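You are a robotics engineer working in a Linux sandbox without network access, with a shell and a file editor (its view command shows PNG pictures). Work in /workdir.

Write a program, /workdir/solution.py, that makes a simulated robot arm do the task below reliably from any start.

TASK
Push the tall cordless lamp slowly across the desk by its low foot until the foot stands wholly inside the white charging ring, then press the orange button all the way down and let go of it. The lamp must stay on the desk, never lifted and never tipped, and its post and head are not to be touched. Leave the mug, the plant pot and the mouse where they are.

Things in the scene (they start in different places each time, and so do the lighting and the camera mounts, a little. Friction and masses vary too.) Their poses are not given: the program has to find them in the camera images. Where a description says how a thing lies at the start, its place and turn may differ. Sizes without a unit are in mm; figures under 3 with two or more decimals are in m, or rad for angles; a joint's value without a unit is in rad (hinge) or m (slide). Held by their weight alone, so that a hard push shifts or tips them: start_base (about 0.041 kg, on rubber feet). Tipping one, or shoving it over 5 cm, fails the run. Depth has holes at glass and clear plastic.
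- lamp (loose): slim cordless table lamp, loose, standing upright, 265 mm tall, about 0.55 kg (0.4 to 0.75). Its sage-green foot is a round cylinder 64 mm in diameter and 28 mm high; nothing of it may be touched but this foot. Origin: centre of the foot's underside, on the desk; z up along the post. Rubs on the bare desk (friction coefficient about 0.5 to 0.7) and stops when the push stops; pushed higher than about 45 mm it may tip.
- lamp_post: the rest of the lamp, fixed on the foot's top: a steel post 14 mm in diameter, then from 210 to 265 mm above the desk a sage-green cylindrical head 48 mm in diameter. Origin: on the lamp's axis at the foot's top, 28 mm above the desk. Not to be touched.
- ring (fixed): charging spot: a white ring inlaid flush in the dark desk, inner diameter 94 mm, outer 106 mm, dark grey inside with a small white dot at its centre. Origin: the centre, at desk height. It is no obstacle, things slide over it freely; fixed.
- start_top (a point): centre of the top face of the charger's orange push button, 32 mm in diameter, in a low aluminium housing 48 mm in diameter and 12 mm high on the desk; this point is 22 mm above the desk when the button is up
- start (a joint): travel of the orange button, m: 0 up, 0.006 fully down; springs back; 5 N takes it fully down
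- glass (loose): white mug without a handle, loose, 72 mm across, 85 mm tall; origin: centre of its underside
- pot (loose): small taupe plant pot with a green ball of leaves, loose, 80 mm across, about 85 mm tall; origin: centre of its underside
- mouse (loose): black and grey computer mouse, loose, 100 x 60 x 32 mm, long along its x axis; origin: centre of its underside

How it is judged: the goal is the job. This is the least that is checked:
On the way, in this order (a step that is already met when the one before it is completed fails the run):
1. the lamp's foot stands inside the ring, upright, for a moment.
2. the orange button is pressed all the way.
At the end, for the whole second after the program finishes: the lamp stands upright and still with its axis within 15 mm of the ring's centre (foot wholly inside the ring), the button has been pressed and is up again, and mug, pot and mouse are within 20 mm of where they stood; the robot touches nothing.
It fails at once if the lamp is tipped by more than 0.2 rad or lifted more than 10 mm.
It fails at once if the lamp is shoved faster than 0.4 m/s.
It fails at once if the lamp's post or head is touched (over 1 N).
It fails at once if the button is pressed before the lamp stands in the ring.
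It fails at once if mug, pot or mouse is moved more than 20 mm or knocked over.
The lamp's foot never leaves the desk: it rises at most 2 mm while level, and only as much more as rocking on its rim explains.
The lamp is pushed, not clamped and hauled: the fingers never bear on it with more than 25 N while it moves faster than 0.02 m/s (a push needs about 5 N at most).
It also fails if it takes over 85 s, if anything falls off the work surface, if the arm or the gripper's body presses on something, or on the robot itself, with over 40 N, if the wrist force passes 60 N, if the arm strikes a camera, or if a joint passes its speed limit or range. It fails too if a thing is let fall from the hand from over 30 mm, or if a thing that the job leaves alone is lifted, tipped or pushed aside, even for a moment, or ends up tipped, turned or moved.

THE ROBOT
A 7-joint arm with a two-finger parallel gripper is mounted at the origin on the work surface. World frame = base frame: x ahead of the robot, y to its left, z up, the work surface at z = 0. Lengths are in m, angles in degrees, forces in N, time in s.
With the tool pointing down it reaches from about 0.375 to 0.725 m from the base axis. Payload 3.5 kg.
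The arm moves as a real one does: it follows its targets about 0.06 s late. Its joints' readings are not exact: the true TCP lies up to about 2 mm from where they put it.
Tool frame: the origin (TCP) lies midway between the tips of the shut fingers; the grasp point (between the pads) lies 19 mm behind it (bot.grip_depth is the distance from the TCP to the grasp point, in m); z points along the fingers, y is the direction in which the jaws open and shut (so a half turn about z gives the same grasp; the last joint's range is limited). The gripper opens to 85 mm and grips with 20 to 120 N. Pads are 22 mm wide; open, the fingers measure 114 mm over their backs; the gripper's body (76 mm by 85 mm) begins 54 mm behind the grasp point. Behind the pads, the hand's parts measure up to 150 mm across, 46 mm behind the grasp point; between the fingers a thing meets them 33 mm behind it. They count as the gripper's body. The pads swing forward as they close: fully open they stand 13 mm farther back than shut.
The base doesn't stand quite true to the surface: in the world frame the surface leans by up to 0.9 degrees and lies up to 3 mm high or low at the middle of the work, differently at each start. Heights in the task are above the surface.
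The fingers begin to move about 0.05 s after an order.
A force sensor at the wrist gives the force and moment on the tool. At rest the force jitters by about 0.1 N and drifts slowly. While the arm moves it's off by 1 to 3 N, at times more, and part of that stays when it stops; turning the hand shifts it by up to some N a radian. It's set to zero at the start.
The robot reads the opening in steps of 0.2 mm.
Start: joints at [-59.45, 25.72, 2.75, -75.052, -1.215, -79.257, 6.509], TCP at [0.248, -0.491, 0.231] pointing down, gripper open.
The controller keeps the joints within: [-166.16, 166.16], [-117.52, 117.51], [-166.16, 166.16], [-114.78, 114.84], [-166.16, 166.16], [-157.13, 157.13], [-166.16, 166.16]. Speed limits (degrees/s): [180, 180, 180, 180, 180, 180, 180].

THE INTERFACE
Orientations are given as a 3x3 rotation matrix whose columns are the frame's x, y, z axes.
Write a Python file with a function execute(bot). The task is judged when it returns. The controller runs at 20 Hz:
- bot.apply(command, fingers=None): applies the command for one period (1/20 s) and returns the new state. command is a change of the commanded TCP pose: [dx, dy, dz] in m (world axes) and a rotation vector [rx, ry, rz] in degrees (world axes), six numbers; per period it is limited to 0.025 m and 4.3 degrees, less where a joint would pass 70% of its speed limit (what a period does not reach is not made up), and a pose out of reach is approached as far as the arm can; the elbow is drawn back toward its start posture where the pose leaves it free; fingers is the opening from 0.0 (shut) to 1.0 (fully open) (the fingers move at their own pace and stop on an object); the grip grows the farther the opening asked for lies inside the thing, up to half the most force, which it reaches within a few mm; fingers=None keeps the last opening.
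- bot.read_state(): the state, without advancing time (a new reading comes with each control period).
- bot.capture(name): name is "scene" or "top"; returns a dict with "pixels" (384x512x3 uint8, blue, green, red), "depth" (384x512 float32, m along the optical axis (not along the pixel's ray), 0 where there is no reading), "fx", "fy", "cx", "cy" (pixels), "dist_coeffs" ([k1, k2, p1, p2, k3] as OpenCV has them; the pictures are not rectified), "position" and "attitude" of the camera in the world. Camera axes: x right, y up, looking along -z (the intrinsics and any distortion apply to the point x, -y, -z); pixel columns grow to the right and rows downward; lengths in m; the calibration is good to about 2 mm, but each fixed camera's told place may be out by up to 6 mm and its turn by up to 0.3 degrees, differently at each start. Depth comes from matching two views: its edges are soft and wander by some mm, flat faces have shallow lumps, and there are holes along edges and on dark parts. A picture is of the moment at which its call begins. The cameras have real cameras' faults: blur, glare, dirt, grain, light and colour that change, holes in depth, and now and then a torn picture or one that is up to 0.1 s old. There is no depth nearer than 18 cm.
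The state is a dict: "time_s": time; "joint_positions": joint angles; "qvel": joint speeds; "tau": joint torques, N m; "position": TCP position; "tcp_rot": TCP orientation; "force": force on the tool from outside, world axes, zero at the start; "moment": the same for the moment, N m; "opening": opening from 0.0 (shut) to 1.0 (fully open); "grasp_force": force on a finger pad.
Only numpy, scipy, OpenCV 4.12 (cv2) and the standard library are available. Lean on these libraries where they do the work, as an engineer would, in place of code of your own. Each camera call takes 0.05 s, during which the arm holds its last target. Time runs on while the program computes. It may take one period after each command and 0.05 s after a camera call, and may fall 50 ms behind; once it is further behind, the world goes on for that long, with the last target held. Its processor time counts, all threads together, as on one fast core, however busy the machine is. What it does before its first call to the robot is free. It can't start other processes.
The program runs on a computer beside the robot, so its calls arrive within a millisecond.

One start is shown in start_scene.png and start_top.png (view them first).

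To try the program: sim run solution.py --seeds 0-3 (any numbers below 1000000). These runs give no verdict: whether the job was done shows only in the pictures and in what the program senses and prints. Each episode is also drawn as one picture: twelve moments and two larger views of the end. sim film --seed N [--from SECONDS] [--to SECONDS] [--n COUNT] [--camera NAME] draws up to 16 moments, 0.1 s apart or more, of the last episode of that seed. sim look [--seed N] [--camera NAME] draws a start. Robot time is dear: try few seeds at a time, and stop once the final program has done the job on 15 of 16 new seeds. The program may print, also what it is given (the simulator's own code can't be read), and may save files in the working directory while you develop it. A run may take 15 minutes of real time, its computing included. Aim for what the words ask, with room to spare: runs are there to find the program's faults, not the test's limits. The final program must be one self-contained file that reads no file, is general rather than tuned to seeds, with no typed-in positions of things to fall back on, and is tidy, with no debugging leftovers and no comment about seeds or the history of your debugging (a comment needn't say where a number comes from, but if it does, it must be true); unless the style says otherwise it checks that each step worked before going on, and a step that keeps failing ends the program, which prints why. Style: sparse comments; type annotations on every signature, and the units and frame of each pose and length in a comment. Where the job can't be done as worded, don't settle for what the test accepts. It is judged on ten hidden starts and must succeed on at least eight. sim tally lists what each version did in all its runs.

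View /workdir/start_scene.png

View /workdir/start_top.png

```bash
cd /workdir; ls -la; sim --help; sim run --help; sim look --help; sim film --help; python3 -V; nproc
```

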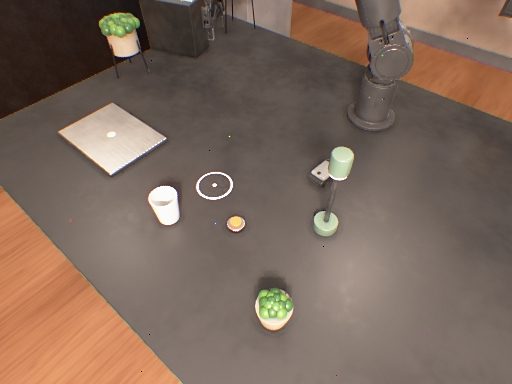

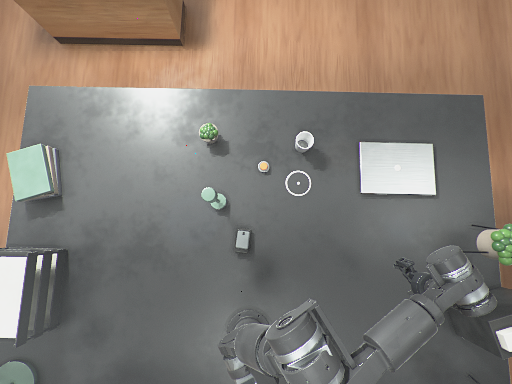

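```text
total 480
drwxr-xr-x  3 agent agent   4096 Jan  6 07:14 .
drwxr-xr-x 23 root  root    4096 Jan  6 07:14 ..
drwxr-xr-x  2 agent agent   4096 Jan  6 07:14 pics
-rw-r--r--  1 agent agent 221769 Jan  1  1970 start_scene.png
-rw-r--r--  1 agent agent 253787 Jan  1  1970 start_top.png
usage: sim [-h] {run,look,film,tally} ...

positional arguments:
  {run,look,film,tally}

options:
  -h, --help            show this help message and exit
usage: sim run [-h] [--seeds SEEDS] [--film] program

positional arguments:
  program

options:
  -h, --help     show this help message and exit
  --seeds SEEDS
  --film
usage: sim look [-h] [--seed SEED] [--camera CAMERA]

options:
  -h, --help       show this help message and exit
  --seed SEED
  --camera CAMERA
usage: sim film [-h] [--seed SEED] [--from START] [--to STOP] [--n N]
                [--camera CAMERA]

options:
  -h, --help       show this help message and exit
  --seed SEED
  --from START
  --to STOP
  --n N
  --camera CAMERA
Python 3.13.15
4
```

```bash
cd /workdir; mkdir -p data; cat > grab.py <<'E'
import pickle, os, numpy as np
def execute(bot):
    d={'state':bot.read_state(),'gd':bot.grip_depth}
    for n in ('top','scene'):
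        d[n]=[bot.capture(n) for _ in range(5)]
    k=len(os.listdir('data'))
    pickle.dump(d,open(f'data/g{k:02d}.pkl','wb'))
    print(k,d['state'])
    for n in ('top','scene'):
        print({a:b for a,b in d[n][0].items() if a not in('pixels','depth')})
E
sim run grab.py --seeds 0-7; ls data pics; sim tally
```

```text
seed 0: ran (1.8 s)
  peaks (forces smoothed over 0.04 s; joint_speed as a share of its limit): {'wrist_N': 0.04, 'joint_speed': 0.0}
  printed:
    3 {'time_s': 0.0, 'joint_positions': array([-59.33653646,  25.85621273,   2.8924883 , -75.05593709,
            -1.21285492, -79.25489703,   6.55353417]), 'qvel': array([-0.08368847, -0.01664897, -0.05084461,  0.04664947,  0.01943346,
            0.03057994,  0.00754649]), 'tau': array([-1.72990963e-01, -3.24354705e+01, -2.05053319e+00,  1.76986930e+01,
           -1.55787907e+00,  5.65848565e-03,  1.48098386e-02]), 'position': array([ 0.24965837, -0.49019773,  0.22983898]), 'tcp_rot': array([[ 4.53085535e-01, -8.91467001e-01, -2.88916644e-04],
           [-8.91463563e-01, -4.53084646e-01,  2.64955146e-03],
           [-2.49289139e-03, -9.42914778e-04, -9.99996448e-01]]), 'force': array([0., 0., 0.]), 'moment': array([-0.00136158, -0.00088072, -0.00204803]), 'grasp_force': 0.0, 'opening': 1.0012997658079625}
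    {'fx': 293.384, 'fy': 293.432, 'cx': 256.524, 'cy': 185.292, 'dist_coeffs': array([-3.283e-02,  3.659e-02, -2.300e-04,  3.000e-05, -1.260e-02]), 'position': array([ 0.41615486, -0.03716304,  1.18166969]), 'attitude': array([[-0.00732211,  0.98939304, -0.14507858],
           [-0.9999524 , -0.00818008, -0.00531821],
           [-0.00644856,  0.14503273,  0.98940584]])}
    {'fx': 345.69066666666663, 'fy': 345.25333333333333, 'cx': 259.22266666666667, 'cy': 191.72933333333333, 'dist_coeffs': array([-0.0562 ,  0.06441,  0.0006 ,  0.00081, -0.02084]), 'position': array([1.00154963, 0.33051299, 0.77972363]), 'attitude': array([[-0.63784014, -0.60900242,  0.47146157],
           [ 0.77003366, -0.51574315,  0.37557578],
           [ 0.01442652,  0.60259858,  0.79791405]])}
seed 1: ran (1.8 s)
  peaks (forces smoothed over 0.04 s; joint_speed as a share of its limit): {'wrist_N': 0.02, 'joint_speed': 0.0}
  printed:
    2 {'time_s': 0.0, 'joint_positions': array([-59.56483203,  25.72255604,   2.89364183, -75.19371078,
            -1.00844354, -79.25393883,   6.55374803]), 'qvel': array([-0.03041929, -0.0174184 ,  0.06099127,  0.04421962,  0.04090043,
            0.04872119,  0.0208376 ]), 'tau': array([ 3.40962186e-01, -4.00981052e+01, -1.87504690e+00,  1.40522101e+01,
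           -1.19394841e+00, -7.82469950e-01,  1.40758402e-02]), 'position': array([ 0.24816205, -0.48978155,  0.23005082]), 'tcp_rot': array([[ 0.44899577, -0.89353027,  0.00254028],
           [-0.89352905, -0.44898217,  0.00456699],
           [-0.0029402 , -0.00432037, -0.99998634]]), 'force': array([0., 0., 0.]), 'moment': array([ 0.00202101, -0.00462398,  0.00136805]), 'grasp_force': 0.0, 'opening': 1.0012997658079625}
    {'fx': 293.384, 'fy': 293.432, 'cx': 256.524, 'cy': 185.292, 'dist_coeffs': array([-3.283e-02,  3.659e-02, -2.300e-04,  3.000e-05, -1.260e-02]), 'position': array([ 0.41326744, -0.01573672,  1.20208337]), 'attitude': array([[-1.99985562e-02,  9.89690005e-01, -1.41822956e-01],
           [-9.99796241e-01, -2.01857198e-02,  1.18994769e-04],
           [-2.74503051e-03,  1.41796438e-01,  9.89892032e-01]])}
    {'fx': 345.69066666666663, 'fy': 345.25333333333333, 'cx': 259.22266666666667, 'cy': 191.72933333333333, 'dist_coeffs': array([-0.0562 ,  0.06441,  0.0006 ,  0.00081, -0.02084]), 'position': array([1.01323176, 0.31619818, 0.7300328 ]), 'attitude': array([[-0.6001243 , -0.62325646,  0.50140025],
           [ 0.7998071 , -0.47742975,  0.36382611],
           [ 0.01262642,  0.61936437,  0.78500213]])}
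seed 2: ran (1.8 s)
  peaks (forces smoothed over 0.04 s; joint_speed as a share of its limit): {'wrist_N': 0.18, 'joint_speed': 0.0}
  printed:
    1 {'time_s': 0.0, 'joint_positions': array([-59.33621321,  25.72263889,   2.88968021, -75.05602434,
            -1.00821881, -79.26116317,   6.56132687]), 'qvel': array([ 1.05944426e-01,  1.29994543e-02,  4.78756829e-02, -5.95419730e-06,
            3.18585499e-02, -3.86868388e-02, -3.89449997e-03]), 'tau': array([-4.74996925e-01, -4.00566256e+01, -2.25260749e+00,  1.77022713e+01,
           -1.24919245e+00,  1.19193028e-02,  1.49557036e-03]), 'position': array([ 0.25055684, -0.48955724,  0.23092479]), 'tcp_rot': array([[ 4.52339143e-01, -8.91838133e-01,  3.74754136e-03],
           [-8.91845749e-01, -4.52331823e-01,  2.66127160e-03],
           [-6.78291283e-04, -4.54602615e-03, -9.99989437e-01]]), 'force': array([0., 0., 0.]), 'moment': array([ 0.00050899,  0.00265541, -0.00144623]), 'grasp_force': 0.0, 'opening': 1.0012997658079625}
    {'fx': 293.384, 'fy': 293.432, 'cx': 256.524, 'cy': 185.292, 'dist_coeffs': array([-3.283e-02,  3.659e-02, -2.300e-04,  3.000e-05, -1.260e-02]), 'position': array([ 0.40659274, -0.01230917,  1.20453202]), 'attitude': array([[ 0.01441436,  0.98824431, -0.15220186],
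           [-0.99975607,  0.01679183,  0.01434666],
           [ 0.01673375,  0.15195793,  0.9882453 ]])}
    {'fx': 345.69066666666663, 'fy': 345.25333333333333, 'cx': 259.22266666666667, 'cy': 191.72933333333333, 'dist_coeffs': array([-0.0562 ,  0.06441,  0.0006 ,  0.00081, -0.02084]), 'position': array([1.01863582, 0.33523611, 0.76428698]), 'attitude': array([[-0.63345733, -0.61353205,  0.47149786],
           [ 0.77373623, -0.49594168,  0.39417522],
           [-0.00800369,  0.61450816,  0.78886986]])}
seed 3: ran (1.8 s)
  peaks (forces smoothed over 0.04 s; joint_speed as a share of its limit): {'wrist_N': 0.2, 'joint_speed': 0.0}
  printed:
    0 {'time_s': 0.0, 'joint_positions': array([-59.33024003,  25.72251379,   2.8910817 , -75.19410116,
            -1.20593703, -79.11437202,   6.56362892]), 'qvel': array([-0.04353283,  0.00593239, -0.0579829 , -0.02975415, -0.00218132,
           -0.0287053 , -0.02119557]), 'tau': array([-7.92433203e-01, -4.04450121e+01, -2.22350963e+00,  1.40059241e+01,
           -1.62474569e+00, -8.47234027e-03,  1.71070375e-02]), 'position': array([ 0.24968778, -0.49004864,  0.23023863]), 'tcp_rot': array([[ 4.53032643e-01, -8.91493343e-01,  1.02182324e-03],
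           [-8.91493918e-01, -4.53032164e-01,  6.72908804e-04],
           [-1.36974927e-04, -1.21579886e-03, -9.99999252e-01]]), 'force': array([0., 0., 0.]), 'moment': array([-0.00134507, -0.00186989, -0.00285939]), 'grasp_force': 0.0, 'opening': 1.0012997658079625}
    {'fx': 293.384, 'fy': 293.432, 'cx': 256.524, 'cy': 185.292, 'dist_coeffs': array([-3.283e-02,  3.659e-02, -2.300e-04,  3.000e-05, -1.260e-02]), 'position': array([ 0.40487848, -0.02176574,  1.20159305]), 'attitude': array([[ 0.02340594,  0.99067445, -0.13422476],
           [-0.99966183,  0.02167082, -0.01437359],
           [-0.01133078,  0.1345158 ,  0.99084666]])}
    {'fx': 345.69066666666663, 'fy': 345.25333333333333, 'cx': 259.22266666666667, 'cy': 191.72933333333333, 'dist_coeffs': array([-0.0562 ,  0.06441,  0.0006 ,  0.00081, -0.02084]), 'position': array([1.00850116, 0.32442899, 0.76694716]), 'attitude': array([[-0.62468651, -0.62766677,  0.46454407],
           [ 0.78078871, -0.49318969,  0.38357909],
           [-0.01165151,  0.60232745,  0.79816408]])}
seed 4: ran (1.8 s)
  peaks (forces smoothed over 0.04 s; joint_speed as a share of its limit): {'wrist_N': 0.03, 'joint_speed': 0.0}
  printed:
    7 {'time_s': 0.0, 'joint_positions': array([-59.56488312,  25.85674151,   2.89183678, -75.19304091,
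            -1.008872  , -79.25340466,   6.55170373]), 'qvel': array([-0.00765885, -0.0274793 , -0.02002118,  0.00878896,  0.01739901,
            0.0096408 , -0.00476249]), 'tau': array([ 2.88061678e-01, -3.26018576e+01, -2.09423115e+00,  1.40025058e+01,
           -1.20696656e+00, -7.83209066e-01, -1.18282362e-03]), 'position': array([ 0.24812681, -0.48975785,  0.22877353]), 'tcp_rot': array([[ 0.44899762, -0.89353194,  0.00134763],
           [-0.8935175 , -0.44898048,  0.00655759],
           [-0.00525436, -0.00414847, -0.99997759]]), 'force': array([0., 0., 0.]), 'moment': array([ 0.00531108, -0.00381464,  0.00570349]), 'grasp_force': 0.0, 'opening': 1.0012997658079625}
    {'fx': 293.384, 'fy': 293.432, 'cx': 256.524, 'cy': 185.292, 'dist_coeffs': array([-3.283e-02,  3.659e-02, -2.300e-04,  3.000e-05, -1.260e-02]), 'position': array([ 0.41003097, -0.02663542,  1.20801684]), 'attitude': array([[ 0.0117809 ,  0.98900414, -0.14741786],
           [-0.99986633,  0.00997989, -0.01295075],
           [-0.01133713,  0.14755072,  0.98898951]])}
    {'fx': 345.69066666666663, 'fy': 345.25333333333333, 'cx': 259.22266666666667, 'cy': 191.72933333333333, 'dist_coeffs': array([-0.0562 ,  0.06441,  0.0006 ,  0.00081, -0.02084]), 'position': array([1.02414778, 0.35482276, 0.75896041]), 'attitude': array([[-0.6043673 , -0.61390007,  0.50780593],
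           [ 0.79670503, -0.46479585,  0.3862977 ],
           [-0.0011221 ,  0.63803724,  0.77000469]])}
seed 5: ran (1.8 s)
  peaks (forces smoothed over 0.04 s; joint_speed as a share of its limit): {'wrist_N': 0.09, 'joint_speed': 0.0}
  printed:
    4 {'time_s': 0.0, 'joint_positions': array([-59.33339713,  25.85613194,   2.89031817, -75.1925172 ,
            -1.20689772, -79.31036224,   6.55819366]), 'qvel': array([ 0.08194259, -0.0512911 ,  0.07643068, -0.01893167,  0.06944059,
           -0.02741458, -0.02468749]), 'tau': array([-3.01864051e-01, -3.23183151e+01, -2.21454857e+00,  1.39969158e+01,
           -1.61304405e+00, -1.04418248e-01,  1.99692976e-02]), 'position': array([ 0.2490287 , -0.48912564,  0.22897464]), 'tcp_rot': array([[ 4.53054368e-01, -8.91480510e-01, -2.05905846e-03],
           [-8.91463808e-01, -4.53058575e-01,  5.49608678e-03],
           [-5.83252834e-03, -6.54450030e-04, -9.99982777e-01]]), 'force': array([0., 0., 0.]), 'moment': array([-0.00044885,  0.00120142,  0.00192589]), 'grasp_force': 0.0, 'opening': 1.0012997658079625}
    {'fx': 293.384, 'fy': 293.432, 'cx': 256.524, 'cy': 185.292, 'dist_coeffs': array([-3.283e-02,  3.659e-02, -2.300e-04,  3.000e-05, -1.260e-02]), 'position': array([ 0.40862638, -0.02022961,  1.19044466]), 'attitude': array([[-0.01610465,  0.98992745, -0.1406566 ],
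           [-0.99986233, -0.01538236,  0.00622095],
           [ 0.00399466,  0.14073742,  0.9900389 ]])}
    {'fx': 345.69066666666663, 'fy': 345.25333333333333, 'cx': 259.22266666666667, 'cy': 191.72933333333333, 'dist_coeffs': array([-0.0562 ,  0.06441,  0.0006 ,  0.00081, -0.02084]), 'position': array([1.00788397, 0.31498836, 0.76346612]), 'attitude': array([[-0.6557915 , -0.59165459,  0.46891616],
           [ 0.75453968, -0.5339524 ,  0.38152944],
           [ 0.02464526,  0.60401961,  0.7965883 ]])}
seed 6: ran (1.8 s)
  peaks (forces smoothed over 0.04 s; joint_speed as a share of its limit): {'wrist_N': 0.01, 'joint_speed': 0.0}
  printed:
    5 {'time_s': 0.0, 'joint_positions': array([-59.56466705,  25.72240437,   2.8922939 , -75.05621514,
            -1.21118685, -79.25577524,   6.54818704]), 'qvel': array([ 0.00535677, -0.04086771, -0.01035062,  0.02849008, -0.03033743,
            0.01985152,  0.0144113 ]), 'tau': array([ 2.36278989e-01, -4.00361864e+01, -2.09133475e+00,  1.77107180e+01,
           -1.53405988e+00,  2.04080101e-02,  6.38403287e-03]), 'position': array([ 0.24772726, -0.4912123 ,  0.2311179 ]), 'tcp_rot': array([[ 4.49609940e-01, -8.93224531e-01,  9.16258933e-04],
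           [-8.93224981e-01, -4.49609481e-01,  6.68926146e-04],
           [-1.85542539e-04, -1.11918121e-03, -9.99999357e-01]]), 'force': array([0., 0., 0.]), 'moment': array([0.00233658, 0.00085031, 0.00108372]), 'grasp_force': 0.0, 'opening': 1.0012997658079625}
    {'fx': 293.384, 'fy': 293.432, 'cx': 256.524, 'cy': 185.292, 'dist_coeffs': array([-3.283e-02,  3.659e-02, -2.300e-04,  3.000e-05, -1.260e-02]), 'position': array([ 0.44824537, -0.0339989 ,  1.19737197]), 'attitude': array([[ 1.26857759e-02,  9.92848529e-01, -1.18704969e-01],
           [-9.99919439e-01,  1.26473888e-02, -1.07672425e-03],
           [ 4.32283807e-04,  1.18709065e-01,  9.92928986e-01]])}
    {'fx': 345.69066666666663, 'fy': 345.25333333333333, 'cx': 259.22266666666667, 'cy': 191.72933333333333, 'dist_coeffs': array([-0.0562 ,  0.06441,  0.0006 ,  0.00081, -0.02084]), 'position': array([1.01120122, 0.3292117 , 0.76544849]), 'attitude': array([[-0.61780238, -0.62018629,  0.48341408],
           [ 0.78627872, -0.49448111,  0.37047836],
           [ 0.00927353,  0.60898062,  0.79313089]])}
seed 7: ran (1.8 s)
  peaks (forces smoothed over 0.04 s; joint_speed as a share of its limit): {'wrist_N': 0.17, 'joint_speed': 0.0}
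  printed:
    6 {'time_s': 0.0, 'joint_positions': array([-59.33052787,  25.72252892,   2.89063391, -75.19352184,
            -1.21066983, -79.22072722,   6.56208327]), 'qvel': array([-0.0261434 , -0.01875803,  0.03124955, -0.04747022,  0.00437229,
            0.00677671, -0.01081474]), 'tau': array([-5.94841029e-01, -4.00647176e+01, -2.14821133e+00,  1.40492097e+01,
           -1.57578944e+00, -8.49934188e-03,  1.56370101e-02]), 'position': array([ 0.24933385, -0.48957327,  0.23024764]), 'tcp_rot': array([[ 4.53060457e-01, -8.91479791e-01, -6.79220187e-05],
           [-8.91477635e-01, -4.53059526e-01,  2.16601623e-03],
           [-1.96173241e-03, -9.20785342e-04, -9.99997652e-01]]), 'force': array([0., 0., 0.]), 'moment': array([-0.0028522 ,  0.00191007,  0.00517451]), 'grasp_force': 0.0, 'opening': 1.0012997658079625}
    {'fx': 293.384, 'fy': 293.432, 'cx': 256.524, 'cy': 185.292, 'dist_coeffs': array([-3.283e-02,  3.659e-02, -2.300e-04,  3.000e-05, -1.260e-02]), 'position': array([ 0.38681753, -0.04057608,  1.18408879]), 'attitude': array([[ 0.02972497,  0.9858992 , -0.16467907],
           [-0.99926325,  0.02530865, -0.02885181],
           [-0.02427717,  0.16541536,  0.98592514]])}
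    {'fx': 345.69066666666663, 'fy': 345.25333333333333, 'cx': 259.22266666666667, 'cy': 191.72933333333333, 'dist_coeffs': array([-0.0562 ,  0.06441,  0.0006 ,  0.00081, -0.02084]), 'position': array([0.9903859 , 0.31081745, 0.74359748]), 'attitude': array([[-0.62672012, -0.62247697,  0.46876892],
           [ 0.77918848, -0.49339234,  0.38656088],
           [-0.00933825,  0.60752483,  0.7942458 ]])}
8 run
data:
g00.pkl
g01.pkl
g02.pkl
g03.pkl
g04.pkl
g05.pkl
g06.pkl
g07.pkl

pics:
version 1, grab.py: 8 runs, on seeds 0-7; peak wrist force 0 N, highest fall 0 mm, largest shift of a thing to be left alone 0 mm
The program as it stands hasn't run.
```

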